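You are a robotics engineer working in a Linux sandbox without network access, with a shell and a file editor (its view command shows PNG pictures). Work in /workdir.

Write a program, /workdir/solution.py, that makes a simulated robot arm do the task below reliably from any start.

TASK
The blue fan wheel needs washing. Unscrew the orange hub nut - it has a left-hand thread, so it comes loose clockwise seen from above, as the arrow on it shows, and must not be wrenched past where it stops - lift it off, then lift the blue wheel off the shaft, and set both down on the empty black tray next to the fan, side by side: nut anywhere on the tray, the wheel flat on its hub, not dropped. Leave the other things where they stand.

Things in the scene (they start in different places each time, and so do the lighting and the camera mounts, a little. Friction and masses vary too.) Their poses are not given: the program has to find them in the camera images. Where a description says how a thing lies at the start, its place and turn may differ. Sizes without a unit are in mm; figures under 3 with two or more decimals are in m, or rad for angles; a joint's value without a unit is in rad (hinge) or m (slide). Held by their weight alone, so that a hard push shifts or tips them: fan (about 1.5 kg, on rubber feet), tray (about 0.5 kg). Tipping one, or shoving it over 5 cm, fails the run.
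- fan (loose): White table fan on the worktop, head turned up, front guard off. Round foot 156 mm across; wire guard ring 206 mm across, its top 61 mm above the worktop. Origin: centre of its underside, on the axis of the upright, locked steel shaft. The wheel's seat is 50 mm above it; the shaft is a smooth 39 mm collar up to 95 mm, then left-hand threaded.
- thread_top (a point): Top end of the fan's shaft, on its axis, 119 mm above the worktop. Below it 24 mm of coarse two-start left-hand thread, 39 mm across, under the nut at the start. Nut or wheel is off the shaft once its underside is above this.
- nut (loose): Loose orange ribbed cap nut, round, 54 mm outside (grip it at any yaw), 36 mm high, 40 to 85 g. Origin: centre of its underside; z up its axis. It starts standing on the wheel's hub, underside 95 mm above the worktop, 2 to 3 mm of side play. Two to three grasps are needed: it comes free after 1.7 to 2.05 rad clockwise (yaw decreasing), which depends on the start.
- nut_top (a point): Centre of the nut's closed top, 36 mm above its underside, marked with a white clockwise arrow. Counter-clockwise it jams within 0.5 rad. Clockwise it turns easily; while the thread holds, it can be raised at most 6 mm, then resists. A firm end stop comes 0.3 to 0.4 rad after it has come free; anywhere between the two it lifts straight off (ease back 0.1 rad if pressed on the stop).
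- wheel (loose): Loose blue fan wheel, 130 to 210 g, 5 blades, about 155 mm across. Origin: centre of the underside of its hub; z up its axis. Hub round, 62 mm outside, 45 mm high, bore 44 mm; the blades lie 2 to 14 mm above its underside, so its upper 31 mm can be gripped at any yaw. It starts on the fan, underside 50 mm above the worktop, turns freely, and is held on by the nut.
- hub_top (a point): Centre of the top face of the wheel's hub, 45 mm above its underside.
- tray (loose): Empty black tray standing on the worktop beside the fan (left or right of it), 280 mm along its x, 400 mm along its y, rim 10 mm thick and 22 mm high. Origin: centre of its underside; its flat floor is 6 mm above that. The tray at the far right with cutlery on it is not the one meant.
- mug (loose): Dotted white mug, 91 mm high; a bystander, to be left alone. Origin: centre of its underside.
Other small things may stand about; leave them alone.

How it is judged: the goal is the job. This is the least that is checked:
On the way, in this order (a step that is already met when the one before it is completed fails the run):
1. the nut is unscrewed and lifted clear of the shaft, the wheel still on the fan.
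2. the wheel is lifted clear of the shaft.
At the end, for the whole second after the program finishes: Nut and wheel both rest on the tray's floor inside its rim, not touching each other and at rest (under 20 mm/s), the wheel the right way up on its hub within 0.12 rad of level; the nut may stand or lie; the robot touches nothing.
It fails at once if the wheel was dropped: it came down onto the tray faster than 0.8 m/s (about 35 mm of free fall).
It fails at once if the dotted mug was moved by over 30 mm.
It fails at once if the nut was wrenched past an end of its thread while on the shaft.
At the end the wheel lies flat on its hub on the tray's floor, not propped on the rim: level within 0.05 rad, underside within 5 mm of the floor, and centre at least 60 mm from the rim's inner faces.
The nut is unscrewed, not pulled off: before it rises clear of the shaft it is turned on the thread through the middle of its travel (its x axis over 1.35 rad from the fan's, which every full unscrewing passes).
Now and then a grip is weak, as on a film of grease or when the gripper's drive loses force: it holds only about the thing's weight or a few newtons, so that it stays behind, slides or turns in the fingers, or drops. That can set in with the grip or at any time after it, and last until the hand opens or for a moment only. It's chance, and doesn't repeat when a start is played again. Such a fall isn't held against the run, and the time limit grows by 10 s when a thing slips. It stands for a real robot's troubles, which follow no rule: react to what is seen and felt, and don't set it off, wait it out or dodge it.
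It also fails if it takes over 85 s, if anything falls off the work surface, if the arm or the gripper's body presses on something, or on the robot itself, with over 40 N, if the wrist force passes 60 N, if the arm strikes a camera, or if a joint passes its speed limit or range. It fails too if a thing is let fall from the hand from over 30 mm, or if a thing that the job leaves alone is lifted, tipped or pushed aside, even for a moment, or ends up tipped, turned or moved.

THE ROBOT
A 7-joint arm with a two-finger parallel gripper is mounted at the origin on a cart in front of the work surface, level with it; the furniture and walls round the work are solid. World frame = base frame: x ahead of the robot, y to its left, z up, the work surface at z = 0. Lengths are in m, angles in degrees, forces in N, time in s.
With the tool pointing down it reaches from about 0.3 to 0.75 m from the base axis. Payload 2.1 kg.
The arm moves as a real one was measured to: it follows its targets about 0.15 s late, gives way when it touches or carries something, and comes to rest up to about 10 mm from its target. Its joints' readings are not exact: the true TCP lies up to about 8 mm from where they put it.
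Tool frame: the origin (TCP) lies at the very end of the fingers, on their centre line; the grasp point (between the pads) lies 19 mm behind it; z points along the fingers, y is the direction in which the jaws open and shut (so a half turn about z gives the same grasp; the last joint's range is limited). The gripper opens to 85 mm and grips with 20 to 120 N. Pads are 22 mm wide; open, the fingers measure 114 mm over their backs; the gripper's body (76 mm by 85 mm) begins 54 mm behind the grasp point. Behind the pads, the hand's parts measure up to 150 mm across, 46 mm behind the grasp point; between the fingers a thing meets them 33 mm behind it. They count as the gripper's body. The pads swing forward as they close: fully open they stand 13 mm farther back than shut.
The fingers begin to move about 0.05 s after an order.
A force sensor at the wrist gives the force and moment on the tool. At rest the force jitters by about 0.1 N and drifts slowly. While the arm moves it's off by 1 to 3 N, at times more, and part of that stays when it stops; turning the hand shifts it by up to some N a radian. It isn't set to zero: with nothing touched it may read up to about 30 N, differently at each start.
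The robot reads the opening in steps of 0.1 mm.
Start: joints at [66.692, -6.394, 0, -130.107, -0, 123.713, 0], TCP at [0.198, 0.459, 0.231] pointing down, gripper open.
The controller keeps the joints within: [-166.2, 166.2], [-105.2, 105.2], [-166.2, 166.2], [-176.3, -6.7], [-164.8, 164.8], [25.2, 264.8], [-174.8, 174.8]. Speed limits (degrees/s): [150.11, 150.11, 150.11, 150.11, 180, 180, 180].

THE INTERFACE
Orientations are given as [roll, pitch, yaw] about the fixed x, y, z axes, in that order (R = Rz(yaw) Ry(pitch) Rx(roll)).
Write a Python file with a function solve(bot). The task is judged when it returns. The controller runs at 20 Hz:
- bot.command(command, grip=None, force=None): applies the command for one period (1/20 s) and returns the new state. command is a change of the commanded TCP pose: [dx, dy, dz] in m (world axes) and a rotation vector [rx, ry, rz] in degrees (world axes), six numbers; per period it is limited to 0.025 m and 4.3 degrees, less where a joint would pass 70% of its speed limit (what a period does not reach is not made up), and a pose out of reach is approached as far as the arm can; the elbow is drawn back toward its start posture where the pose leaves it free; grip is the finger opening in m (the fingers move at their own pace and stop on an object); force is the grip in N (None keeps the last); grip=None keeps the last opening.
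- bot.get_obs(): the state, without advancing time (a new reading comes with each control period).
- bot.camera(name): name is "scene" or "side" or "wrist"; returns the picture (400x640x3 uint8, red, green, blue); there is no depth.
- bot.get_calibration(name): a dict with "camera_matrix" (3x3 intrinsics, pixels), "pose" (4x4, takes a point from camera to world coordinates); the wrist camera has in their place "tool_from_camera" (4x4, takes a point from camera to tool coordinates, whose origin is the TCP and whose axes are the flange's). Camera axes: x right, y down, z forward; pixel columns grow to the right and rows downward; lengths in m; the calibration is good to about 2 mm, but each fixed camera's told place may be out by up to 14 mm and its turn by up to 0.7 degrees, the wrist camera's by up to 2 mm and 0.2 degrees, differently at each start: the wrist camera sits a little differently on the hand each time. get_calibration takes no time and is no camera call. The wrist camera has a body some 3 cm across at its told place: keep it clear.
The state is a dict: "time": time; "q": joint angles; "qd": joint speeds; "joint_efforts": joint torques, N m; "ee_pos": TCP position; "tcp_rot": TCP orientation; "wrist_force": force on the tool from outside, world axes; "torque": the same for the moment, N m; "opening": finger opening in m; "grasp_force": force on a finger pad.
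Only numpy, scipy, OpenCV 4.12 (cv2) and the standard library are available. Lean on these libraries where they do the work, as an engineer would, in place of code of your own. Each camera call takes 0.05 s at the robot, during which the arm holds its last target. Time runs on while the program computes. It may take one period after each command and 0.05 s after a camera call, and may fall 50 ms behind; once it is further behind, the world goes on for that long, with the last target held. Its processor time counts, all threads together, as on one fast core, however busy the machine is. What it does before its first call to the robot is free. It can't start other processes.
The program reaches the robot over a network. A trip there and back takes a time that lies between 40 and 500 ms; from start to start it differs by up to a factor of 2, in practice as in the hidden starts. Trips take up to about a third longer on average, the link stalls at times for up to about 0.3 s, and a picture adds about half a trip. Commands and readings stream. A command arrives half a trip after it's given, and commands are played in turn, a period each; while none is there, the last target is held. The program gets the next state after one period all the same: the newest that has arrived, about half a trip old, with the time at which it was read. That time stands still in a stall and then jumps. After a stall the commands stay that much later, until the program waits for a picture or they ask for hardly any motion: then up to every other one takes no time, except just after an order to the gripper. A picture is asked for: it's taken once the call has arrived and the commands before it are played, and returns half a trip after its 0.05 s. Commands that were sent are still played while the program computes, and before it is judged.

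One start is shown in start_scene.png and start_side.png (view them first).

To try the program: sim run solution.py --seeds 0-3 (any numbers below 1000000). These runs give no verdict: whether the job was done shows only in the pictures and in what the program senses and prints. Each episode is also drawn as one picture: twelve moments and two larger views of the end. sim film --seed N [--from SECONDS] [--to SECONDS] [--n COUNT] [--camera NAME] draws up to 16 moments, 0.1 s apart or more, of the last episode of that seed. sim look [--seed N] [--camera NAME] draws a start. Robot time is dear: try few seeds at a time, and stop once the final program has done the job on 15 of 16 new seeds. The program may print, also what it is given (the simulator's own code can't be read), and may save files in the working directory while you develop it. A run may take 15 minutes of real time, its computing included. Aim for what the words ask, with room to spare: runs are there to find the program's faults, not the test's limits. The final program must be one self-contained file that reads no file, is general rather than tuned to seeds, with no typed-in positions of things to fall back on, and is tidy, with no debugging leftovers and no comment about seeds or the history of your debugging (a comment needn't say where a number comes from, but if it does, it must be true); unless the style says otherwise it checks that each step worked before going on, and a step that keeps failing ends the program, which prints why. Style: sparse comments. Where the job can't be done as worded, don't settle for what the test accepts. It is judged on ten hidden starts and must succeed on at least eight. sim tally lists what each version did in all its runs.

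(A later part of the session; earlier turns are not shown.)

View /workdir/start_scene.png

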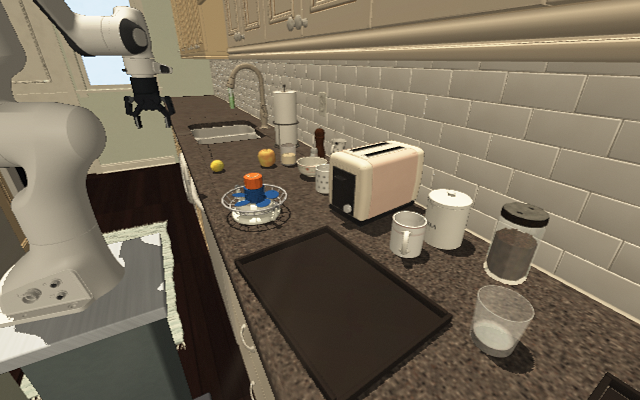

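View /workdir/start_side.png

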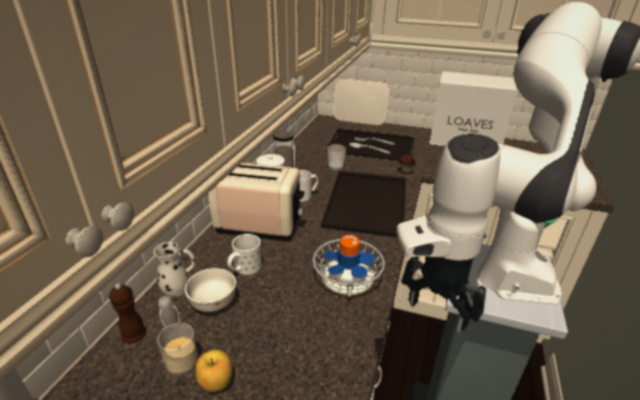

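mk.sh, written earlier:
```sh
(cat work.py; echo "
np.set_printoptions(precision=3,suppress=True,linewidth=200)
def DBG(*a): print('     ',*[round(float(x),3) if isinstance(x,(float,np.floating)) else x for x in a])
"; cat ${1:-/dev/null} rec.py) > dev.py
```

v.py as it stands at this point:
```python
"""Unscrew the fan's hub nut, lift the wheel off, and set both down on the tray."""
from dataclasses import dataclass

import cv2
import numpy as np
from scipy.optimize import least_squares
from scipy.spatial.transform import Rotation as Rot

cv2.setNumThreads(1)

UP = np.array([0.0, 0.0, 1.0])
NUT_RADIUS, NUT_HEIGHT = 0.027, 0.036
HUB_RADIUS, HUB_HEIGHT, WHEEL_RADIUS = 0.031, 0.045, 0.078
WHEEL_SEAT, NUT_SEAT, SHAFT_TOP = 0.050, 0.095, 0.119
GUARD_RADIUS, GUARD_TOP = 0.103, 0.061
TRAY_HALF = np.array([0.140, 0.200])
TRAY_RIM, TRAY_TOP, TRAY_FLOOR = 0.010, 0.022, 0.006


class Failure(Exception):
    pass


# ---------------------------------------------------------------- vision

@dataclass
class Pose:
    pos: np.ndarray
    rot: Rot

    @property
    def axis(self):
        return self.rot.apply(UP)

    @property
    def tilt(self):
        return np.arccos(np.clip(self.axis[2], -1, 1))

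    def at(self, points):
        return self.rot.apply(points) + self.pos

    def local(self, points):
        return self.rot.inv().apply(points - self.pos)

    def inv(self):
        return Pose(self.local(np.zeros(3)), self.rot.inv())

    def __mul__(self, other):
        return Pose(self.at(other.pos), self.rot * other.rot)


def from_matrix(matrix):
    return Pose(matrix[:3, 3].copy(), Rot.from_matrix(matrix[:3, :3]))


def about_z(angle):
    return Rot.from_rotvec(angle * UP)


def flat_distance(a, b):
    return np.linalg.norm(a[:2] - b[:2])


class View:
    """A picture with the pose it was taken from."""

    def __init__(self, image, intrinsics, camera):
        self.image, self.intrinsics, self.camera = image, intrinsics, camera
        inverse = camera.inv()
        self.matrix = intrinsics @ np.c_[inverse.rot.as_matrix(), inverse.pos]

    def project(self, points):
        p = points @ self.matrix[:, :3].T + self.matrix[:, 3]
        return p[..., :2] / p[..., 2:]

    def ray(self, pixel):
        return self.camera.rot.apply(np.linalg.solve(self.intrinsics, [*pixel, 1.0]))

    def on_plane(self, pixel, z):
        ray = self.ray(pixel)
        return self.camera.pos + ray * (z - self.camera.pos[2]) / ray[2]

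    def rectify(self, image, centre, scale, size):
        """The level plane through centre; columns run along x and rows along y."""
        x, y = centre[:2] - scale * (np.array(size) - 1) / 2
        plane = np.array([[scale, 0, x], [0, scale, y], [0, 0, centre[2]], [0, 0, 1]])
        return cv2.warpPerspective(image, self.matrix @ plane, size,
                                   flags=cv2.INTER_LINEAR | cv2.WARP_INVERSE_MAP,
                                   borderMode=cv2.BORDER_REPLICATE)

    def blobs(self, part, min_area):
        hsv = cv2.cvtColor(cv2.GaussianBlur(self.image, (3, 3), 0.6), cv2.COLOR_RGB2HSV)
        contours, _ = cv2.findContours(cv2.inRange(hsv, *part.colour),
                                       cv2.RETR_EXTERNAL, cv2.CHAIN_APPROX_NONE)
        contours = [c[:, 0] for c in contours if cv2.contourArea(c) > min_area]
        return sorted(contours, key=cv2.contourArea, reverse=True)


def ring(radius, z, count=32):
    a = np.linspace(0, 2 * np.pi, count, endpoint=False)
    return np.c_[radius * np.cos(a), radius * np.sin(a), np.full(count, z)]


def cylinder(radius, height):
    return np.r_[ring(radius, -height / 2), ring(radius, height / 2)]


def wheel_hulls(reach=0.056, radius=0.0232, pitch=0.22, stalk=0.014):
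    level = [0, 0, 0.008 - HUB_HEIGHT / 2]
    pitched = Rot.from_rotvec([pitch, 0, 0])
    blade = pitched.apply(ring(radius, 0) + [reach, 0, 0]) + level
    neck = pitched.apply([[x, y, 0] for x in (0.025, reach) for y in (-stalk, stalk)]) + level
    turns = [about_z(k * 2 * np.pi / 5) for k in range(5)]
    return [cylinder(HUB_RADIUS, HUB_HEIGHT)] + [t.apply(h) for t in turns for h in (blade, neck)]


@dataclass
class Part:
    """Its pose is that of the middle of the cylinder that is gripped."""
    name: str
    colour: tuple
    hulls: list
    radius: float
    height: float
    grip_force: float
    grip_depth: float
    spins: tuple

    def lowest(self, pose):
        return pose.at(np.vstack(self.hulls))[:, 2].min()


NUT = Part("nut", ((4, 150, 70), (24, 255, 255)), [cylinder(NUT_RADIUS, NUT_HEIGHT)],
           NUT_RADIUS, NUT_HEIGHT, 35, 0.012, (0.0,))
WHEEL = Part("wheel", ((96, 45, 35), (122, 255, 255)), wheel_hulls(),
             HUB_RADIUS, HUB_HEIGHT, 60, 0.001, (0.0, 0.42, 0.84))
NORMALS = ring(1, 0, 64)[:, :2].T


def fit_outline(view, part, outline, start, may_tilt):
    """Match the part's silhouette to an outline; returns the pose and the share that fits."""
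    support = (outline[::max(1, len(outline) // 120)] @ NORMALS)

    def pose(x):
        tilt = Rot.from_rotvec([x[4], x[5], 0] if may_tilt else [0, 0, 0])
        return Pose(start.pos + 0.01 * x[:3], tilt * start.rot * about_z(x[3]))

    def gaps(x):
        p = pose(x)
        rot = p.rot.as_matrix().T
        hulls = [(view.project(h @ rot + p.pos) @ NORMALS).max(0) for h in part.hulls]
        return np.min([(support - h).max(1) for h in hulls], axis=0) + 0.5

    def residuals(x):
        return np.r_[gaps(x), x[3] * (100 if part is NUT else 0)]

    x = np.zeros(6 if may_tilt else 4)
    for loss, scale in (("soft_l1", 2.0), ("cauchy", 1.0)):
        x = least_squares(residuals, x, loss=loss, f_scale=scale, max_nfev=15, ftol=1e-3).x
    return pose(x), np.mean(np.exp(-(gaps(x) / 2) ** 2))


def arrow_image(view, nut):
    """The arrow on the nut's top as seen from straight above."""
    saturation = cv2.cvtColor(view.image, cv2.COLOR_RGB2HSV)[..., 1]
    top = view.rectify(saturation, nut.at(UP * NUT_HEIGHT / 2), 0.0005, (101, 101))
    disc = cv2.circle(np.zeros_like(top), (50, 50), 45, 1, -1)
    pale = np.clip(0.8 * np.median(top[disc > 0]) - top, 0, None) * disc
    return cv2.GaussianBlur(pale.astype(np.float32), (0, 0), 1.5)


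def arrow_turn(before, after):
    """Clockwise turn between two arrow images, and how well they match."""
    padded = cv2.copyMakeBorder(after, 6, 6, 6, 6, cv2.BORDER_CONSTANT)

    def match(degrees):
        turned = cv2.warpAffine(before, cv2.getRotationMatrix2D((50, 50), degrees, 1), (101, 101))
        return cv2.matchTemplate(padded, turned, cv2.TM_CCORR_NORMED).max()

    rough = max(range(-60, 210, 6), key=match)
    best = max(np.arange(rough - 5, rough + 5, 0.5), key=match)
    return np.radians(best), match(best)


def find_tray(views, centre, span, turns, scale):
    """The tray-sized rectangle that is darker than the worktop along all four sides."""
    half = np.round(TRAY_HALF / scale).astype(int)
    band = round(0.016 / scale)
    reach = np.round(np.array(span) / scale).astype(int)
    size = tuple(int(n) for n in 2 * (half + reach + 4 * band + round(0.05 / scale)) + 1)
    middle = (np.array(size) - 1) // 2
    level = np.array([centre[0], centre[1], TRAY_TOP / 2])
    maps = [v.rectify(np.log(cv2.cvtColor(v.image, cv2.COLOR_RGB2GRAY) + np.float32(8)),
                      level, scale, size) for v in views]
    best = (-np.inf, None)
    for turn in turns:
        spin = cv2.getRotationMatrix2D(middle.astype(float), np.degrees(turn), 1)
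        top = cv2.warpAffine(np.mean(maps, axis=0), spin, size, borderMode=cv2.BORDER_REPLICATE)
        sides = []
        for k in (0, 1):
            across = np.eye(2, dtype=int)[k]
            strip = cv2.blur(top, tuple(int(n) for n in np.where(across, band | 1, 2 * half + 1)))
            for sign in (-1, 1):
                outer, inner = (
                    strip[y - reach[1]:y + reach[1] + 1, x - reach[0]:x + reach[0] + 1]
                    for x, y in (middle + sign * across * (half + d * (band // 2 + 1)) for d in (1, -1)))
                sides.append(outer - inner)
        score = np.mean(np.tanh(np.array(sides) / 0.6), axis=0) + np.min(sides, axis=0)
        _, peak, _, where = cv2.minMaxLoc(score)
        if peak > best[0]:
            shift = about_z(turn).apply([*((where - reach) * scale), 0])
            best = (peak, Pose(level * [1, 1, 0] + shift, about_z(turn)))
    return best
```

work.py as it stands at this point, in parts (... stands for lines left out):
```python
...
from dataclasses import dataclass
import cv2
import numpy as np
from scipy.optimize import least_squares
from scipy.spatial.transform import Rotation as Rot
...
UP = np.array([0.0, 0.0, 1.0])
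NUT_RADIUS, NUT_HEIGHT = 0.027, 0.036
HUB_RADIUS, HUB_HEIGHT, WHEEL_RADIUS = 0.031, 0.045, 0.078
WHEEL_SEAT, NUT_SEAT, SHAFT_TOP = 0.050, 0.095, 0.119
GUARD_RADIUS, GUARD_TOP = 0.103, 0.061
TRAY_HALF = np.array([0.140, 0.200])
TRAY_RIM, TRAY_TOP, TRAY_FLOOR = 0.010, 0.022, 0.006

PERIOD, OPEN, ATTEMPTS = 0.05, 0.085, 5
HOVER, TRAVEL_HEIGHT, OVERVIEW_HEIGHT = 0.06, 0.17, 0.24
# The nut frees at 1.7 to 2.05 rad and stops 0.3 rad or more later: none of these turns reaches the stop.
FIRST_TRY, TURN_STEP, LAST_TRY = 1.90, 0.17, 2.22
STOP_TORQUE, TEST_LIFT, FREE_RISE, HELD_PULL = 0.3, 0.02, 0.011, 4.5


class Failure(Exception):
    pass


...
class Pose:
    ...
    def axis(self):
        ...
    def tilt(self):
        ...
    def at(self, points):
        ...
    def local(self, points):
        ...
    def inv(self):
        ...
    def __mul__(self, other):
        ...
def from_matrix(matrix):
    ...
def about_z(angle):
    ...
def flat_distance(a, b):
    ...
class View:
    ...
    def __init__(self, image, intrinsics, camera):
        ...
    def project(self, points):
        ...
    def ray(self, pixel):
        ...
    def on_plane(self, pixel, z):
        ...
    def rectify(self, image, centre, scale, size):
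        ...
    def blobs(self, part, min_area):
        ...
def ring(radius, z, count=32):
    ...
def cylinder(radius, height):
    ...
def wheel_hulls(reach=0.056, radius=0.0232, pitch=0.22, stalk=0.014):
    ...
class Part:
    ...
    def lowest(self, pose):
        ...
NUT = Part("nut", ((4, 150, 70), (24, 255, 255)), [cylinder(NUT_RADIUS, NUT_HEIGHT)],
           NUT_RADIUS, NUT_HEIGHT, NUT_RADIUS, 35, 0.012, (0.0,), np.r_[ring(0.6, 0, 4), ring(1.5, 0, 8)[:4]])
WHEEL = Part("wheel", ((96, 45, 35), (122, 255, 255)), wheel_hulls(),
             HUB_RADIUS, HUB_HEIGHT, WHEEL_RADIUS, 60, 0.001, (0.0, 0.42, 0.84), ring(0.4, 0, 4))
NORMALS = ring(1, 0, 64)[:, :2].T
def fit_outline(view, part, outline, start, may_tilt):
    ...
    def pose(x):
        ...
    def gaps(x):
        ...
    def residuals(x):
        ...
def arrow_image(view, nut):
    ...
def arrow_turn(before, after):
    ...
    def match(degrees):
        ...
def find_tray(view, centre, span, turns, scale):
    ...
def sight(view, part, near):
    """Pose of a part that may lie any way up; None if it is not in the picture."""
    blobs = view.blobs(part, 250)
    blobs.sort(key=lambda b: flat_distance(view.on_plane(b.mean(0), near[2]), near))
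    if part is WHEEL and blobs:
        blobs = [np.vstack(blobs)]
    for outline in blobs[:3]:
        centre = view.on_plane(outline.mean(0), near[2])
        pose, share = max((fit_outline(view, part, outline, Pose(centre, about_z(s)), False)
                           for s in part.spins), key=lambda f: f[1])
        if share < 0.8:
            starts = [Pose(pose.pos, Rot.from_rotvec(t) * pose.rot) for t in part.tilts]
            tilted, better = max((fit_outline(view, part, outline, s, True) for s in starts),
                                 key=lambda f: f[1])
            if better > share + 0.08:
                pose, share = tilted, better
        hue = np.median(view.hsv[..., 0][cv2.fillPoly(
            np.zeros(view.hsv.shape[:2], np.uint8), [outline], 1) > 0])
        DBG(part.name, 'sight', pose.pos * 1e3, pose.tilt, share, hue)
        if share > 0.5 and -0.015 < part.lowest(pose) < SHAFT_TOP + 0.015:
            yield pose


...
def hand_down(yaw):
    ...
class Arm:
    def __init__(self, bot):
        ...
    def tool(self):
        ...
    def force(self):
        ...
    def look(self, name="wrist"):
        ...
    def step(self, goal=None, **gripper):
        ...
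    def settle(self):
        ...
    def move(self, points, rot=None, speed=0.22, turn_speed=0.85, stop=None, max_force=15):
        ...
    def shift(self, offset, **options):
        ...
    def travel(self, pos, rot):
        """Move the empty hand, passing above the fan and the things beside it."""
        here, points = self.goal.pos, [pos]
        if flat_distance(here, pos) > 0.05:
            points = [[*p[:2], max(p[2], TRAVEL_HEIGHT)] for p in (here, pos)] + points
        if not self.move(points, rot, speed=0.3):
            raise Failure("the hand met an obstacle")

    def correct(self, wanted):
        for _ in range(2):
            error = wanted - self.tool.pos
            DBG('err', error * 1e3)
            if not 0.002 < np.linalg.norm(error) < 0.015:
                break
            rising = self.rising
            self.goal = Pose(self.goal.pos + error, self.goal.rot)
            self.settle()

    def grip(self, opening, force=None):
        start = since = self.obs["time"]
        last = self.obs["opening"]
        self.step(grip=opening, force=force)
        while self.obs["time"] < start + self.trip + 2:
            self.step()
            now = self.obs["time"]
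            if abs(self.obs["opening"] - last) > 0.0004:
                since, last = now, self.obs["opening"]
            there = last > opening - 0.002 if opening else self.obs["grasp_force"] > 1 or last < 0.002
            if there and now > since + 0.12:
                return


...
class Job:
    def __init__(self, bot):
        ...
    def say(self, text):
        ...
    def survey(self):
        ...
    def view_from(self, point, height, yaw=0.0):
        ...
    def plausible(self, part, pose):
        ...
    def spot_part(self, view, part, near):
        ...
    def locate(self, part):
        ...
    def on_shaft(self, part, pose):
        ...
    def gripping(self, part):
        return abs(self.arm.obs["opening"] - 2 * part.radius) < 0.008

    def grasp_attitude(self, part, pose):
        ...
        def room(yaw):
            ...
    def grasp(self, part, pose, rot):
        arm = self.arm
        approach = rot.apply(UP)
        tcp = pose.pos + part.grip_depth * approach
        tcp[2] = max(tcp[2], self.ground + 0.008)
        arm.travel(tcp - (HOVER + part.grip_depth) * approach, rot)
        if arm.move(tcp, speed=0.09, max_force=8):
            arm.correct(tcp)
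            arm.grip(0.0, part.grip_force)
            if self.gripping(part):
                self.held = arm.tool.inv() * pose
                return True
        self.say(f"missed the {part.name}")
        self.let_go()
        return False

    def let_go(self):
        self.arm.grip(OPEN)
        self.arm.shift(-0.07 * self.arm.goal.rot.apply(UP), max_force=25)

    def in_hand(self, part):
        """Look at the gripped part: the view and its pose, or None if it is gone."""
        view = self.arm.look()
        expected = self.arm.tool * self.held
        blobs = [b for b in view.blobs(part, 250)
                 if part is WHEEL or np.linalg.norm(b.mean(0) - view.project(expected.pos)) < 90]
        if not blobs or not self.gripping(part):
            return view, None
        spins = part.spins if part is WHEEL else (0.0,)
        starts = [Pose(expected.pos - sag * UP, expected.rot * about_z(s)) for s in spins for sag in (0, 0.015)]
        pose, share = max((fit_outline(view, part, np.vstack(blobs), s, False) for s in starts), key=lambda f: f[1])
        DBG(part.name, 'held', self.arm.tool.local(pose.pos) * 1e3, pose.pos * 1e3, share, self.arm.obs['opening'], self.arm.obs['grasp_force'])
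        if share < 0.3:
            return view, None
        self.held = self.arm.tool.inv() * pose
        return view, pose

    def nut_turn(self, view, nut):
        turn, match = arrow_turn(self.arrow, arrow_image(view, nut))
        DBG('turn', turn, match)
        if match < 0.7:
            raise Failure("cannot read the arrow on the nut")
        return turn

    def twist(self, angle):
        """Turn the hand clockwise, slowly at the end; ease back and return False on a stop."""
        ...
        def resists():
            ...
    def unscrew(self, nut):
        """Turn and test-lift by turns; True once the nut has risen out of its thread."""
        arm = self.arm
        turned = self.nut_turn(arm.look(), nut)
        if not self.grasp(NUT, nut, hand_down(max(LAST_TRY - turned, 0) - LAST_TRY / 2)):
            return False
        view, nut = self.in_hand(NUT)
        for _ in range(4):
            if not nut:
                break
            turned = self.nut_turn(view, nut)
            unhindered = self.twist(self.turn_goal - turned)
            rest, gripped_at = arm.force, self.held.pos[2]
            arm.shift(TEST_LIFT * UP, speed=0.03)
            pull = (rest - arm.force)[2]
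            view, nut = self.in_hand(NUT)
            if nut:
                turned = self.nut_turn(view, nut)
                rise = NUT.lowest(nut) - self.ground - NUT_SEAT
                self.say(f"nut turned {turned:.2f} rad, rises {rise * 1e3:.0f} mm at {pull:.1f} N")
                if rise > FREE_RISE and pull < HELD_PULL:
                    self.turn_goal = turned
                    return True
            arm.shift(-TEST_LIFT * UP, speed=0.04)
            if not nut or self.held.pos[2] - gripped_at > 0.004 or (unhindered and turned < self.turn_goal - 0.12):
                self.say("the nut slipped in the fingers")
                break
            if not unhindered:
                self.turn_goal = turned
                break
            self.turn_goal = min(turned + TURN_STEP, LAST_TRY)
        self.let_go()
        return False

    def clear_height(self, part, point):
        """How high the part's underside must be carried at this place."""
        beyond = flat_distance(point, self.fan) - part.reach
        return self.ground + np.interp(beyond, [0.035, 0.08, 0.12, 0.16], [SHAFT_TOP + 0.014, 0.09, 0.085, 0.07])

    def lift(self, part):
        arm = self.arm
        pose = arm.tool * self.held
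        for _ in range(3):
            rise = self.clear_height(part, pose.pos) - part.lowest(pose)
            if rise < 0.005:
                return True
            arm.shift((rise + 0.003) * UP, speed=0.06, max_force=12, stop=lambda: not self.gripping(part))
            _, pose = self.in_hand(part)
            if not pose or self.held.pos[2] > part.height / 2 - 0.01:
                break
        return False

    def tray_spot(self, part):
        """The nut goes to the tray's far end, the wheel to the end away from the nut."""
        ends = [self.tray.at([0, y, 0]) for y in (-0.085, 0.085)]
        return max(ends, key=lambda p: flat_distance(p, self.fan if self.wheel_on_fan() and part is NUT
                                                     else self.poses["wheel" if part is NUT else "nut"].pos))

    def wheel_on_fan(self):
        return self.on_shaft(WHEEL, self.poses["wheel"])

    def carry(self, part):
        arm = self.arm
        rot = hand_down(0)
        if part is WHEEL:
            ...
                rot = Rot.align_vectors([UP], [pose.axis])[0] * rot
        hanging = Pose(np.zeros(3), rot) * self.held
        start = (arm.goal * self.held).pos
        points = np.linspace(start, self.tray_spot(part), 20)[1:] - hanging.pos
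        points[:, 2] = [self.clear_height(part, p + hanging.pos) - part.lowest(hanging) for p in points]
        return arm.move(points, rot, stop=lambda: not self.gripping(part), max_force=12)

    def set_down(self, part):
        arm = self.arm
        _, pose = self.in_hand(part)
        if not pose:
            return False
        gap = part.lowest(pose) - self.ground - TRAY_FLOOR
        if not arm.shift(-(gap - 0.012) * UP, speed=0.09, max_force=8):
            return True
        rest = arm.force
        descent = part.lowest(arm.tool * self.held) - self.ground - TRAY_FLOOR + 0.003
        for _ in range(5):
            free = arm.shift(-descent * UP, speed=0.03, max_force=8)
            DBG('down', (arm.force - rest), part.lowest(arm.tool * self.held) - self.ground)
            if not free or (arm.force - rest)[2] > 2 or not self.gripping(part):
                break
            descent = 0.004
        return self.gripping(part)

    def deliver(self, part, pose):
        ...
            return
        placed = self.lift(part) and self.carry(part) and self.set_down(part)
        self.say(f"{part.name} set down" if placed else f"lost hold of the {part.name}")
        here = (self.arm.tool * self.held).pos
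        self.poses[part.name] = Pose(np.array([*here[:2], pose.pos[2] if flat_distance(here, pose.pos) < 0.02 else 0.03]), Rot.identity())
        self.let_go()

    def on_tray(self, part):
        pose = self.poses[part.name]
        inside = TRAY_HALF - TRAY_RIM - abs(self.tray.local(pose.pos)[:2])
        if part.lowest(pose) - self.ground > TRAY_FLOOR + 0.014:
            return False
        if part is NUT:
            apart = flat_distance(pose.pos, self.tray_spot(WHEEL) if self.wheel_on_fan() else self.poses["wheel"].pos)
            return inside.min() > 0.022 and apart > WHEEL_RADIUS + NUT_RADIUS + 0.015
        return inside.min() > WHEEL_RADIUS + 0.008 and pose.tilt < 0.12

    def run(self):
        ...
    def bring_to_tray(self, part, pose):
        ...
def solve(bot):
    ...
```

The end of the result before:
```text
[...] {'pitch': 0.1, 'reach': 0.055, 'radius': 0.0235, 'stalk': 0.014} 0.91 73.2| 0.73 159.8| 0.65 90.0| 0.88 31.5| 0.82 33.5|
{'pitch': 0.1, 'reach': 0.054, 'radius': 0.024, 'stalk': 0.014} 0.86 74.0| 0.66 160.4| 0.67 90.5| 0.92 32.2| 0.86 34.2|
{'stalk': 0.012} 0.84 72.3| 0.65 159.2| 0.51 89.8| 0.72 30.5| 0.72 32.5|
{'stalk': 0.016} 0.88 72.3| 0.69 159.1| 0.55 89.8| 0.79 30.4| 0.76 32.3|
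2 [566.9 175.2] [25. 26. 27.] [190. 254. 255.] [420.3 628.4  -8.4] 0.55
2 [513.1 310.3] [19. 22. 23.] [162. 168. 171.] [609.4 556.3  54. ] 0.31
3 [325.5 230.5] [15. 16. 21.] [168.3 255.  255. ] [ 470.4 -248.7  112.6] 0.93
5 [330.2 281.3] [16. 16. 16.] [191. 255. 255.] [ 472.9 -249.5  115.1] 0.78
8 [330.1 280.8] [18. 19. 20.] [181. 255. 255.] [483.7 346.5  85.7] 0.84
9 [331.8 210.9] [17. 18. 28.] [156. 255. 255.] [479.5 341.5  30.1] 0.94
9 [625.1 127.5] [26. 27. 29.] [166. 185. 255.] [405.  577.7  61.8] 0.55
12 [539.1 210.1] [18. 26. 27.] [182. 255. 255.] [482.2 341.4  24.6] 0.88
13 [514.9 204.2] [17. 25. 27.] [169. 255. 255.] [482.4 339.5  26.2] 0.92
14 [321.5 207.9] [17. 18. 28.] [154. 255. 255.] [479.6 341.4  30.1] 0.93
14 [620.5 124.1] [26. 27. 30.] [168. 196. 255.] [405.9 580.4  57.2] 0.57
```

```bash
cd /workdir; python3 - <<'E'
s=open('work.py').read()
def rep(a,b):
    global s
    assert s.count(a)==1,a
    s=s.replace(a,b)
def between(a,b,new):
    global s
    i=s.index(a);j=s.index(b,i);s=s[:i]+new+s[j:]
rep("reach=0.056, radius=0.0232, pitch=0.22, stalk=0.014","reach=0.0548, radius=0.024, pitch=0.2, stalk=0.015")
rep("(24, 255, 255)","(32, 255, 255)")
rep("STOP_TORQUE, TEST_LIFT, FREE_RISE, HELD_PULL = 0.3, 0.02, 0.011, 4.5","STOP_TORQUE, TEST_LIFT, FREE_RISE, HELD_PULL, MAX_SLIDE = 0.3, 0.013, 0.008, 3.0, 0.004")
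rep('''        contours = [c[:, 0] for c in contours if cv2.contourArea(c) > min_area]
        return sorted(contours, key=cv2.contourArea, reverse=True)
''','''        outlines = [c[:, 0] for c in contours if cv2.contourArea(c) > min_area]
        return [o for o in outlines if part is WHEEL or self.partly_orange(o)]

    def partly_orange(self, outline):
        """Overexposed, the nut turns yellow, but unlike a lemon not all over."""
        inside = cv2.fillPoly(np.zeros(self.hsv.shape[:2], np.uint8), [outline], 1) > 0
        return np.percentile(self.hsv[inside, 0], 8) <= 23
''')
between("        hue = np.median","        DBG(part.name, 'sight'","")
rep("share, hue)","share)")
rep('"""Pose of a part that may lie any way up; None if it is not in the picture."""','"""Yield the poses at which the part fits the picture, upright or tilted, nearest first."""')
between("    def correct(self","    def grip(self",'''    def correct(self, wanted):
        error = wanted - self.tool.pos
        DBG('err', error * 1e3)
        if 0.003 < np.linalg.norm(error) < 0.015:
            self.goal = Pose(self.goal.pos + 0.7 * error, self.goal.rot)
            self.settle()

''')
rep('''            there = last > opening - 0.002 if opening else self.obs["grasp_force"] > 1 or last < 0.002
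''','''            there = abs(last - opening) < 0.002 or (opening < last and self.obs["grasp_force"] > 1)
''')
rep("2 * part.radius) < 0.008","2 * part.radius) < 0.006")
rep('''            arm.grip(0.0, part.grip_force)
            if self.gripping(part):''','''            # Should the fingers slide off, they stop short of the shaft.
            arm.grip(2 * part.radius - 0.012, part.grip_force)
            DBG('grip', arm.obs['opening'], arm.obs['grasp_force'])
            if self.gripping(part) and arm.obs["grasp_force"] > 0.3 * part.grip_force:''')
rep('self.say(f"missed the {part.name}")','self.say(f"no firm hold of the {part.name}")')
between("    def in_hand(self","    def nut_turn",'''    def in_hand(self, part):
        """Look at the gripped part: the view and its pose, or None if it is gone."""
        view = self.arm.look()
        expected = self.arm.tool * self.held
        blobs = [b for b in view.blobs(part, 250)
                 if part is WHEEL or np.linalg.norm(b.mean(0) - view.project(expected.pos)) < 90]
        if not blobs or not self.gripping(part):
            return view, None
        outline = np.vstack(blobs)
        pose, share = fit_outline(view, part, outline, expected, False)
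        if share < 0.55:
            starts = [Pose(expected.pos - 0.008 * UP, expected.rot * about_z(s)) for s in part.spins]
            pose, share = max([(pose, share)] + [fit_outline(view, part, outline, s, True) for s in starts],
                              key=lambda f: f[1])
        DBG(part.name, 'held', self.arm.tool.local(pose.pos) * 1e3, pose.pos * 1e3, pose.tilt, share, self.arm.obs['opening'], self.arm.obs['grasp_force'])
        if share < 0.3:
            return view, None
        self.held = self.arm.tool.inv() * pose
        return view, pose

''')
between("        view, nut = self.in_hand(NUT)\n        for","    def tray_spot",'''        view, nut = self.in_hand(NUT)
        if nut:
            turned, seated, gripped_at = self.nut_turn(view, nut), nut.pos[2], self.held.pos[2]
        for _ in range(4 if nut else 0):
            unhindered = self.twist(self.turn_goal - turned)
            rest, low = arm.force[2], arm.goal.pos
            arm.shift(TEST_LIFT * UP, speed=0.016, stop=lambda: rest - arm.force[2] > HELD_PULL + 2)
            pull = rest - arm.force[2]
            view, nut = self.in_hand(NUT)
            slipped = not nut or self.held.pos[2] - gripped_at > MAX_SLIDE
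            if not slipped:
                turned, rise = self.nut_turn(view, nut), nut.pos[2] - seated
                self.say(f"nut turned {turned:.2f} rad, rises {rise * 1e3:.0f} mm at {pull:.1f} N")
                slipped = unhindered and turned < self.turn_goal - 0.12
                if rise > FREE_RISE and pull < HELD_PULL and not slipped:
                    self.turn_goal = turned
                    return True
            arm.move(low, speed=0.03)
            if slipped:
                self.say("the nut slipped in the fingers")
                break
            if not unhindered:
                self.turn_goal = turned
                break
            self.turn_goal = min(turned + TURN_STEP, LAST_TRY)
        self.let_go()
        return False

    def clear_height(self, part, point):
        """How high the part's underside must be carried at this place."""
        beyond = flat_distance(point, self.fan) - part.reach
        return self.ground + np.interp(beyond, [0.04, 0.11, 0.2], [SHAFT_TOP + 0.018, 0.1, 0.07])

    def lift(self, part):
        """Raise the part to its carrying height; False if it slides while it can still be put back."""
        arm = self.arm
        pose, gripped_at = arm.tool * self.held, self.held.pos[2]
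        for most in (0.025 if part is WHEEL else 0.1, 0.1, 0.1):
            rise = self.clear_height(part, pose.pos) - part.lowest(pose)
            if rise < 0.006:
                return True
            free = arm.shift(min(rise, most) * UP, speed=0.06, max_force=10, stop=lambda: not self.gripping(part))
            _, pose = self.in_hand(part)
            if not pose or not free:
                return False
            returnable = self.on_shaft(part, pose) or most < rise
            if returnable and self.held.pos[2] - gripped_at > MAX_SLIDE:
                return False
        return self.clear_height(part, pose.pos) - part.lowest(pose) < 0.01

''')
between("    def set_down(self","    def on_tray",'''    def set_down(self, part, surface, speed):
        """Lower the part until it is felt to rest on something."""
        arm = self.arm

        def gap():
            return part.lowest(arm.tool * self.held) - self.ground - surface

        def lost():
            return not self.gripping(part)

        self.in_hand(part)
        rest = arm.force[2]
        if gap() > 0.02 and not lost():
            arm.shift((0.012 - gap()) * UP, speed=speed, max_force=8, stop=lost)
        for _ in range(6):
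            if lost() or arm.force[2] - rest > 2.5 or gap() < -0.012:
                break
            arm.shift(-np.clip(gap() + 0.002, 0.003, 0.02) * UP, speed=0.016,
                      stop=lambda: arm.force[2] - rest > 4)
            DBG('down', arm.force[2] - rest, gap())

    def deliver(self, part, pose):
        if part is NUT and self.on_shaft(NUT, pose) and pose.tilt < 0.15:
            if not self.unscrew(pose):
                return
        elif not self.grasp(part, pose, self.grasp_attitude(part, pose)):
            return
        arrived = self.lift(part) and self.carry(part)
        if arrived:
            self.set_down(part, TRAY_FLOOR, 0.07)
        elif self.gripping(part):
            moved = flat_distance((self.arm.tool * self.held).pos, pose.pos) > 0.02
            self.set_down(part, 0.0 if moved else part.lowest(pose) - self.ground, 0.03)
        self.say(f"{part.name} set down" if arrived and self.gripping(part) else f"lost hold of the {part.name}")
        here = (self.arm.tool * self.held).pos
        here[2] = pose.pos[2] if flat_distance(here, pose.pos) < 0.02 else TRAY_FLOOR + part.height / 2
        self.poses[part.name] = Pose(here, Rot.identity())
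        self.let_go()

''')
rep("TRAY_FLOOR + 0.014","TRAY_FLOOR + 0.02")
open('work.py','w').write(s)
E
sh mk.sh; sim run dev.py --seeds 1-4
```

```text
seed 1: ran (47.79 s, 0.06 s of it while the program computed)
  peaks (forces smoothed over 0.04 s; joint_speed as a share of its limit): {'wrist_N': 12.98, 'joint_speed': 0.42}
  printed:
          tray [(1.0387426614761353, array([ 0.477, -0.196,  0.   ])), (0.8733974695205688, array([ 0.466, -0.191,  0.   ]))] 1.028 [ 0.477 -0.202  0.   ]
          nut sight [473.191 227.417 111.223] 0.0 0.918
      6.1 s  fan at [0.473 0.227], tray at [ 0.477 -0.202]
          turn -0.009 0.994
          err [-0.428  0.323  2.586]
          grip 0.054 38.25
          nut held [ -0.051   2.328 -16.121] [474.629 226.912 113.384] 0.0 0.67 0.054 38.271
          turn 0.009 0.99
          twist 1.691 0.018
          twist 0.2 0.048
          nut held [ -0.38    2.523 -16.314] [471.072 224.913 118.3  ] 0.011 0.694 0.054 39.647
          turn 1.894 0.992
     14.4 s  nut turned 1.89 rad, rises 5 mm at 8.6 N
          twist 0.17 0.017
          nut held [ -0.417   2.535 -16.595] [470.374 226.221 125.161] 0.01 0.72 0.054 40.197
          turn 2.042 0.989
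     17.8 s  nut turned 2.04 rad, rises 12 mm at 0.2 N
          nut held [ -0.312   2.466 -16.585] [470.314 226.686 156.46 ] 0.012 0.718 0.054 40.222
          nut held [ -2.33    2.258 -18.392] [ 474.472 -286.911   85.786] 0.037 0.797 0.054 40.244
          down 6.288 0.004
     25.0 s  nut set down
          nut sight [ 468.249 -285.542   30.984] 0.0 0.935
          wheel sight [473.094 223.423  70.965] 0.0 0.919
          err [ 1.01  -0.543  3.48 ]
          grip 0.061 65.988
          wheel held [-3.376  2.43  -4.397] [471.943 222.637  99.926] 0.014 0.704 0.061 65.699
          wheel held [-3.405  2.61  -4.376] [470.992 217.607 156.504] 0.024 0.703 0.061 65.79
          wheel held [-4.135  2.178 -5.507] [ 477.272 -116.258   90.041] 0.018 0.714 0.061 65.817
          force stop [-4.693 -1.361 17.643]
          down 4.783 0.003
     41.8 s  wheel set down
          wheel sight [ 475.915 -118.268   29.721] 0.0 0.929
          nut sight [ 468.729 -285.044   30.373] 0.0 0.935
     46.5 s  nut and wheel are on the tray
    tag 22605867
seed 2: ran (49.79 s, 0.07 s of it while the program computed)
  peaks (forces smoothed over 0.04 s; joint_speed as a share of its limit): {'wrist_N': 9.26, 'joint_speed': 0.56}
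  printed:
          tray [(0.5710684657096863, array([0.482, 0.325, 0.   ])), (1.2658138275146484, array([0.489, 0.292, 0.   ]))] 1.192 [0.489 0.265 0.   ]
          nut sight [ 469.481 -225.938  112.384] 0.0 0.934
      5.4 s  fan at [ 0.469 -0.226], tray at [0.489 0.265]
          turn -0.009 0.998
          err [0.745 0.57  2.866]
          grip 0.054 37.622
          nut held [ -0.561   0.729 -15.86 ] [ 471.647 -225.754  114.124] 0.001 0.787 0.054 37.648
          turn 0.0 0.99
          twist 1.7 0.056
          twist 0.2 0.059
          nut held [ -0.92    0.863 -15.769] [ 469.016 -224.615  120.419] 0.011 0.736 0.054 39.455
          turn 1.885 0.996
     14.5 s  nut turned 1.88 rad, rises 6 mm at 6.7 N
          twist 0.17 0.029
          nut held [ -0.32    0.784 -15.337] [ 469.69  -225.253  126.612] 0.01 0.75 0.054 39.809
          turn 2.059 0.995
     17.7 s  nut turned 2.06 rad, rises 12 mm at 0.3 N
          nut held [ -0.503   0.743 -15.67 ] [ 470.306 -222.627  158.448] 0.015 0.785 0.054 39.833
          nut held [ -1.37    0.812 -16.939] [503.146 349.328  85.001] 0.038 0.852 0.054 39.831
          down 4.73 0.003
     25.5 s  nut set down
          nut sight [498.3   344.287  29.969] 0.0 0.941
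          wheel sight [ 470.546 -229.005   71.525] 0.0 0.942
          err [0.788 0.408 3.434]
          grip 0.062 65.572
          wheel held [-1.06   0.739 -4.538] [ 471.202 -226.749  100.236] 0.02 0.743 0.062 65.578
          wheel held [-1.173  0.741 -4.777] [ 470.939 -225.928  157.99 ] 0.023 0.72 0.062 65.583
          wheel held [-1.53   0.752 -5.568] [477.433 181.266  89.201] 0.024 0.746 0.062 65.583
          down 2.234 0.002
          down 5.384 0.002
     43.7 s  wheel set down
          wheel sight [474.964 177.509  29.827] 0.0 0.952
          nut sight [498.018 344.398  29.866] 0.0 0.933
     48.5 s  nut and wheel are on the tray
    tag 19919812
seed 3: ran (47.47 s, 0.12 s of it while the program computed)
  peaks (forces smoothed over 0.04 s; joint_speed as a share of its limit): {'wrist_N': 9.17, 'joint_speed': 0.4}
  printed:
          tray [(1.3606328964233398, array([ 0.456, -0.206,  0.   ])), (0.5222304463386536, array([ 0.47 , -0.253,  0.   ]))] 1.262 [ 0.471 -0.211  0.   ]
          nut sight [470.721 274.687 112.894] 0.0 0.937
      6.2 s  fan at [0.471 0.275], tray at [ 0.471 -0.211]
          turn 0.0 0.999
          err [ 0.699 -1.466  2.634]
          grip 0.055 37.287
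          nut held [ -0.351   0.891 -15.682] [472.36  274.455 115.037] 0.0 0.756 0.055 37.287
          turn 0.009 0.995
          twist 1.691 0.045
          twist 0.2 0.06
          nut held [  0.115   1.07  -15.303] [469.188 272.174 120.629] 0.021 0.749 0.055 39.648
          turn 1.85 0.996
     14.5 s  nut turned 1.85 rad, rises 6 mm at 5.0 N
          twist 0.17 0.02
          nut held [  0.089   1.049 -15.521] [469.399 273.478 127.179] 0.02 0.756 0.055 39.685
          turn 2.033 0.995
     17.6 s  nut turned 2.03 rad, rises 12 mm at 0.2 N
          nut held [ -0.197   1.021 -15.851] [468.855 274.477 158.831] 0.024 0.765 0.055 39.685
          nut held [ -0.901   0.853 -16.592] [ 463.728 -295.851   86.281] 0.035 0.831 0.055 39.686
          down 2.94 0.002
     24.8 s  nut set down
          nut sight [ 457.098 -294.196   30.835] 0.0 0.943
          wheel sight [471.858 272.803  72.922] 0.0 0.921
          err [ 1.07  -0.294  3.574]
          grip 0.062 65.277
          wheel held [-3.548  0.901 -3.896] [470.261 272.218 101.834] 0.016 0.703 0.062 65.387
          wheel held [-3.516  0.837 -3.943] [470.162 268.662 157.949] 0.024 0.705 0.062 65.446
          wheel held [-3.97   0.733 -4.828] [ 478.255 -126.185   91.092] 0.019 0.723 0.062 65.436
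          down 2.583 0.002
     41.7 s  wheel set down
          wheel sight [ 476.552 -128.002   30.279] 0.0 0.933
          nut sight [ 457.688 -293.576   30.533] 0.0 0.942
     46.1 s  nut and wheel are on the tray
    tag 21135417
seed 4: ran (46.93 s, 0.17 s of it while the program computed)
  peaks (forces smoothed over 0.04 s; joint_speed as a share of its limit): {'wrist_N': 10.46, 'joint_speed': 0.62}
  printed:
          tray [(0.4956778883934021, array([0.471, 0.261, 0.   ])), (1.2470101118087769, array([0.469, 0.231, 0.   ]))] 1.184 [0.482 0.215 0.   ]
          nut sight [ 492.49  -233.153  108.36 ] 0.0 0.921
      5.1 s  fan at [ 0.492 -0.233], tray at [0.482 0.215]
          turn 0.0 0.995
          err [ 0.37  -0.072  3.303]
          grip 0.054 42.207
          nut held [ -1.659   0.868 -15.807] [ 494.971 -234.202  111.755] 0.001 0.696 0.054 42.349
          turn -0.009 0.995
          twist 1.709 0.069
          twist 0.2 0.083
          nut held [ -1.31    1.035 -15.446] [ 491.953 -231.701  116.524] 0.016 0.722 0.054 39.488
          turn 1.902 0.991
     14.1 s  nut turned 1.90 rad, rises 5 mm at 7.6 N
          twist 0.17 0.025
          nut held [ -1.329   1.184 -15.305] [ 492.013 -231.997  122.962] 0.016 0.722 0.054 39.633
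          turn 2.051 0.995
     17.3 s  nut turned 2.05 rad, rises 11 mm at 0.2 N
          nut held [ -1.339   1.069 -15.503] [ 492.116 -229.915  154.11 ] 0.021 0.721 0.054 39.645
          nut held [ -3.149   1.085 -17.777] [492.663 299.503  81.946] 0.032 0.81 0.054 39.65
          down 7.069 0.005
     24.7 s  nut set down
          nut sight [487.571 294.544  28.59 ] 0.0 0.943
          wheel sight [ 490.8   -234.004   70.229] 0.0 0.938
          err [0.821 0.23  3.588]
          grip 0.061 67.152
          wheel held [-1.408  1.184 -4.718] [ 491.202 -232.732   99.628] 0.019 0.679 0.061 67.2
          wheel held [-1.364  1.266 -4.825] [ 490.939 -231.769  153.702] 0.022 0.671 0.061 67.202
          wheel held [-1.75   1.329 -5.496] [470.645 130.553  86.592] 0.016 0.661 0.061 67.376
          down 3.696 0.004
     41.2 s  wheel set down
          wheel sight [471.51  127.842  28.549] 0.0 0.92
          nut sight [487.702 294.464  27.754] 0.0 0.939
     45.6 s  nut and wheel are on the tray
    tag 21698749
seed 1 drawn, picture: /workdir/pics/film_9_1.png
seed 2 drawn, picture: /workdir/pics/film_9_2.png
seed 3 drawn, picture: /workdir/pics/film_9_3.png
seed 4 drawn, picture: /workdir/pics/film_9_4.png
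4 run
```

```bash
cd /workdir; sed -i 's/np.clip(gap() + 0.002, 0.003, 0.02)/np.clip(gap() - 0.001, 0.003, 0.02)/' work.py
cat > inj.tpl <<'E'
PLAN=__PLAN__
def _wrap(name):
    f=getattr(Job,name)
    def g(self,*a):
        part=a[0].name if isinstance(a[0],Part) else 'nut'
        self.arm.phase=(name,part,self,self.arm.obs['time'])
        try: return f(self,*a)
        finally: self.arm.phase=None
    setattr(Job,name,g)
for _n in('carry','lift','twist'): _wrap(_n)
_step=Arm.step
def _s(self,goal=None,**k):
    if k: self.lastgrip=k['grip']; self.inj=0
    ph=getattr(self,'phase',None)
    if ph and not getattr(self,'inj',0):
        for p in PLAN:
            v=flat_distance(self.tool.pos,ph[2].fan) if ph[0]=='carry' else self.obs['time']-ph[3]
            if p[:2]==ph[:2] and v>p[2]:
                PLAN.remove(p); self.inj=p[3]; k=dict(grip=self.obs['opening']+.005); print('INJECT',p,self.obs['time']); break
    elif getattr(self,'inj',0):
        self.inj-=1
        if not self.inj: k=dict(grip=self.lastgrip)
    _step(self,goal,**k)
Arm.step=_s
E
t(){ sed "s/__PLAN__/$2/" inj.tpl > inj.py; sh mk.sh inj.py; sim run dev.py --seeds $1 | grep -v -E '^ +(err|turn|grip|tray|twist) '; }
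t 5 "[('carry','nut',.012,8),('carry','wheel',.04,8)]"
t 6 "[('twist','nut',.8,10),('carry','nut',.13,8),('lift','wheel',.1,25)]"
t 7 "[('lift','nut',.1,10),('carry','wheel',.17,8)]"
```

```text
seed 5: ran (74.81 s, 0.62 s of it while the program computed)
  peaks (forces smoothed over 0.04 s; joint_speed as a share of its limit): {'wrist_N': 10.81, 'joint_speed': 0.69}
  printed:
          nut sight [459.261 221.744 110.246] 0.0 0.925
      6.0 s  fan at [0.459 0.222], tray at [ 0.487 -0.211]
          nut held [  0.335   0.436 -16.056] [461.017 221.699 112.37 ] 0.0 0.725 0.054 38.608
          nut held [  0.536   0.658 -15.639] [459.075 220.844 117.215] 0.008 0.683 0.054 39.208
     14.2 s  nut turned 1.88 rad, rises 5 mm at 11.0 N
          nut held [  0.419   0.639 -15.826] [459.186 221.047 123.488] 0.006 0.694 0.054 39.913
     17.4 s  nut turned 2.05 rad, rises 11 mm at 0.2 N
          nut held [  0.417   0.591 -15.992] [458.579 221.    155.432] 0.009 0.693 0.054 39.936
    INJECT ('carry', 'nut', 0.012, 8) 19.1583
     20.7 s  lost hold of the nut
          nut sight [451.547  28.808  28.934] 0.521 0.934
          nut held [  2.645   0.411 -12.419] [451.935  31.662 105.268] 0.52 0.839 0.054 36.912
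          nut held [  1.934   0.584 -13.828] [ 477.275 -296.346   94.872] 0.492 0.879 0.054 36.923
          down 3.14 0.004
     35.5 s  nut set down
          nut sight [ 459.889 -289.53    31.33 ] 0.0 0.926
          wheel sight [457.741 221.313  70.48 ] 0.0 0.746
          wheel held [-2.466  0.376 -4.5  ] [457.465 220.474  99.371] 0.017 0.73 0.061 66.552
          wheel held [-2.581  0.457 -4.543] [456.614 217.005 155.287] 0.026 0.732 0.061 66.596
    INJECT ('carry', 'wheel', 0.04, 8) 47.8667
     49.4 s  lost hold of the wheel
          wheel sight [486.475  55.123  42.058] 0.445 0.951
          wheel sight [487.202  50.856  41.352] 0.429 0.909
          wheel sight [485.413  54.068  43.478] 0.454 0.955
          wheel held [ 1.206  0.082 -0.791] [487.131  53.928  65.838] 0.431 0.732 0.062 66.201
          wheel held [ 1.238  0.139 -1.028] [488.554  52.613 150.79 ] 0.438 0.725 0.062 66.213
          wheel held [ 1.053  0.052 -1.31 ] [ 501.965 -124.815   86.986] 0.025 0.723 0.062 66.196
          down 0.746 0.003
          down 2.903 0.003
     68.9 s  wheel set down
          wheel sight [ 495.506 -126.673   28.493] 0.0 0.962
          nut sight [ 460.399 -294.509   30.45 ] 0.0 0.927
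     73.4 s  nut and wheel are on the tray
    tag 21714698
seed 5 drawn, picture: /workdir/pics/film_10_5.png
1 run
seed 6: ran (82.02 s, 0.38 s of it while the program computed)
  peaks (forces smoothed over 0.04 s; joint_speed as a share of its limit): {'wrist_N': 15.38, 'joint_speed': 0.62}
  printed:
          nut sight [ 441.909 -290.788  112.571] 0.0 0.931
      5.6 s  fan at [ 0.442 -0.291], tray at [0.467 0.19 ]
          nut held [ -1.157   0.24  -16.899] [ 444.36  -291.433  114.831] 0.001 0.671 0.054 37.809
    INJECT ('twist', 'nut', 0.8, 10) 10.3
          nut held [ -0.54    0.437 -16.463] [ 442.132 -288.927  119.045] 0.023 0.749 0.054 40.468
     14.4 s  nut turned 1.32 rad, rises 4 mm at 7.7 N
     15.1 s  the nut slipped in the fingers
          nut sight [ 442.971 -290.505  112.935] 0.0 0.912
          nut held [ -0.376   0.358 -15.86 ] [ 443.846 -290.844  115.497] 0.0 0.699 0.054 36.825
          nut held [ -0.488   0.41  -15.893] [ 442.4   -290.167  120.425] 0.015 0.71 0.054 39.911
     25.7 s  nut turned 1.88 rad, rises 5 mm at 6.3 N
          nut held [ -0.329   0.396 -15.938] [ 442.618 -290.075  128.224] 0.015 0.735 0.054 40.398
     29.1 s  nut turned 2.05 rad, rises 13 mm at 0.3 N
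          nut held [ -0.423   0.388 -16.177] [ 442.923 -289.552  158.456] 0.017 0.743 0.054 40.398
    INJECT ('carry', 'nut', 0.13, 8) 31.375
     33.2 s  lost hold of the nut
          nut sight [444.875 -34.817  19.724] 0.0 0.799
          nut sight [444.897 -37.227  22.654] 0.0 0.908
          nut sight [444.523 -35.11   22.4  ] 0.0 0.919
          nut held [  2.386   0.251 -10.173] [445.768 -31.589  83.467] 0.019 0.825 0.053 37.383
          nut held [  1.807   0.441 -10.602] [467.723 273.624  90.059] 0.013 0.824 0.053 37.367
          down 0.884 0.003
          down 3.742 0.003
     50.7 s  nut set down
          nut sight [470.383 272.087  31.399] 0.0 0.931
          wheel sight [ 442.073 -292.953   73.166] 0.0 0.94
    INJECT ('lift', 'wheel', 0.1, 25) 60.0833
          wheel held [-1.153  3.547 25.675] [ 443.52  -293.853   74.018] 0.017 0.602 0.066 0.0
          wheel held [-1.047  3.629 25.638] [ 443.56  -293.913   74.012] 0.017 0.598 0.066 0.0
          down 0.006 -0.002
     61.9 s  lost hold of the wheel
          wheel sight [ 442.92  -294.986   73.07 ] 0.0 0.928
          wheel held [-1.497  0.816 -4.366] [ 442.41  -294.18   102.346] 0.014 0.7 0.061 66.39
          wheel held [-1.598  0.714 -4.301] [ 442.524 -293.663  157.485] 0.015 0.708 0.061 66.418
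          wheel held [-1.835  0.717 -4.882] [459.146 106.057  90.912] 0.007 0.724 0.061 66.357
          down 0.853 0.003
          down 2.74 0.003
     76.1 s  wheel set down
          wheel sight [459.346 102.156  30.967] 0.0 0.943
          nut sight [470.509 271.931  30.902] 0.0 0.934
     80.7 s  nut and wheel are on the tray
    tag 22603590
seed 6 drawn, picture: /workdir/pics/film_11_6.png
1 run
seed 7: ran (87.0 s, 0.87 s of it while the program computed)
  peaks (forces smoothed over 0.04 s; joint_speed as a share of its limit): {'wrist_N': 10.2, 'joint_speed': 0.39}
  printed:
          nut sight [467.707 199.063 113.213] 0.0 0.931
      6.2 s  fan at [0.468 0.199], tray at [ 0.481 -0.269]
          nut held [  0.242   1.469 -14.668] [469.89  198.93  113.936] 0.0 0.774 0.054 37.204
          nut held [  0.287   1.528 -13.927] [466.813 196.612 123.49 ] 0.011 0.735 0.053 41.768
     14.2 s  nut turned 2.03 rad, rises 10 mm at 4.5 N
          nut held [  0.282   1.566 -13.915] [464.742 197.394 116.318] 0.014 0.703 0.053 41.597
     17.1 s  nut turned 2.18 rad, rises 2 mm at 7.3 N
          nut held [  0.371   1.551 -13.782] [464.705 197.103 116.292] 0.015 0.707 0.053 41.361
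     19.4 s  nut turned 2.21 rad, rises 2 mm at 6.7 N
          nut held [  0.343   1.549 -13.82 ] [464.633 197.152 116.401] 0.015 0.707 0.053 41.386
     21.6 s  nut turned 2.23 rad, rises 2 mm at 7.8 N
          nut sight [466.895 196.135 112.112] 0.0 0.923
          nut held [ -2.597   1.35  -15.239] [464.982 198.283 113.844] 0.0 0.719 0.054 36.897
          nut held [ -2.757   1.391 -15.393] [464.201 198.398 127.334] 0.011 0.734 0.054 37.122
     32.0 s  nut turned 2.22 rad, rises 13 mm at 1.4 N
    INJECT ('lift', 'nut', 0.1, 10) 32.15
     33.2 s  lost hold of the nut
          nut sight [464.541 199.454 120.308] 0.208 0.95
          nut held [-1.636  1.632 -8.59 ] [462.468 198.015 155.727] 0.132 0.915 0.054 36.895
          nut held [-2.475  1.575 -9.655] [ 490.161 -353.322   89.323] 0.172 0.905 0.054 36.894
          down 0.311 0.002
          down 0.64 -0.0
          down 3.404 -0.0
     48.6 s  nut set down
          nut sight [ 483.772 -351.527   31.119] 0.0 0.936
          wheel sight [468.78  197.415  72.504] 0.0 0.935
          wheel held [-2.835  1.674 -3.96 ] [467.245 195.912 100.818] 0.018 0.667 0.062 65.537
          wheel held [-2.677  1.735 -3.853] [467.348 192.097 158.532] 0.025 0.66 0.062 65.593
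    INJECT ('carry', 'wheel', 0.17, 8) 60.9
     62.1 s  lost hold of the wheel
          wheel sight [453.034 -10.82   30.316] 0.198 0.921
          wheel sight [452.631 -15.226  30.61 ] 0.204 0.942
          wheel sight [453.123 -10.897  31.255] 0.201 0.95
          wheel held [ 3.331  1.775 -3.044] [455.564  -7.767  54.596] 0.207 0.738 0.061 65.232
          wheel held [ 3.384  1.766 -3.059] [455.096  -9.536 123.144] 0.21 0.742 0.061 65.232
          wheel held [ 3.039  1.758 -3.608] [ 471.046 -183.17    91.454] 0.006 0.707 0.061 65.259
          down 0.157 0.003
          down 1.361 0.002
          down 4.054 0.001
     81.2 s  wheel set down
          wheel sight [ 472.096 -184.815   30.143] 0.0 0.936
          nut sight [ 484.306 -350.952   30.681] 0.0 0.936
     85.6 s  nut and wheel are on the tray
    tag 19035543
seed 7 drawn, picture: /workdir/pics/film_12_7.png
1 run
```

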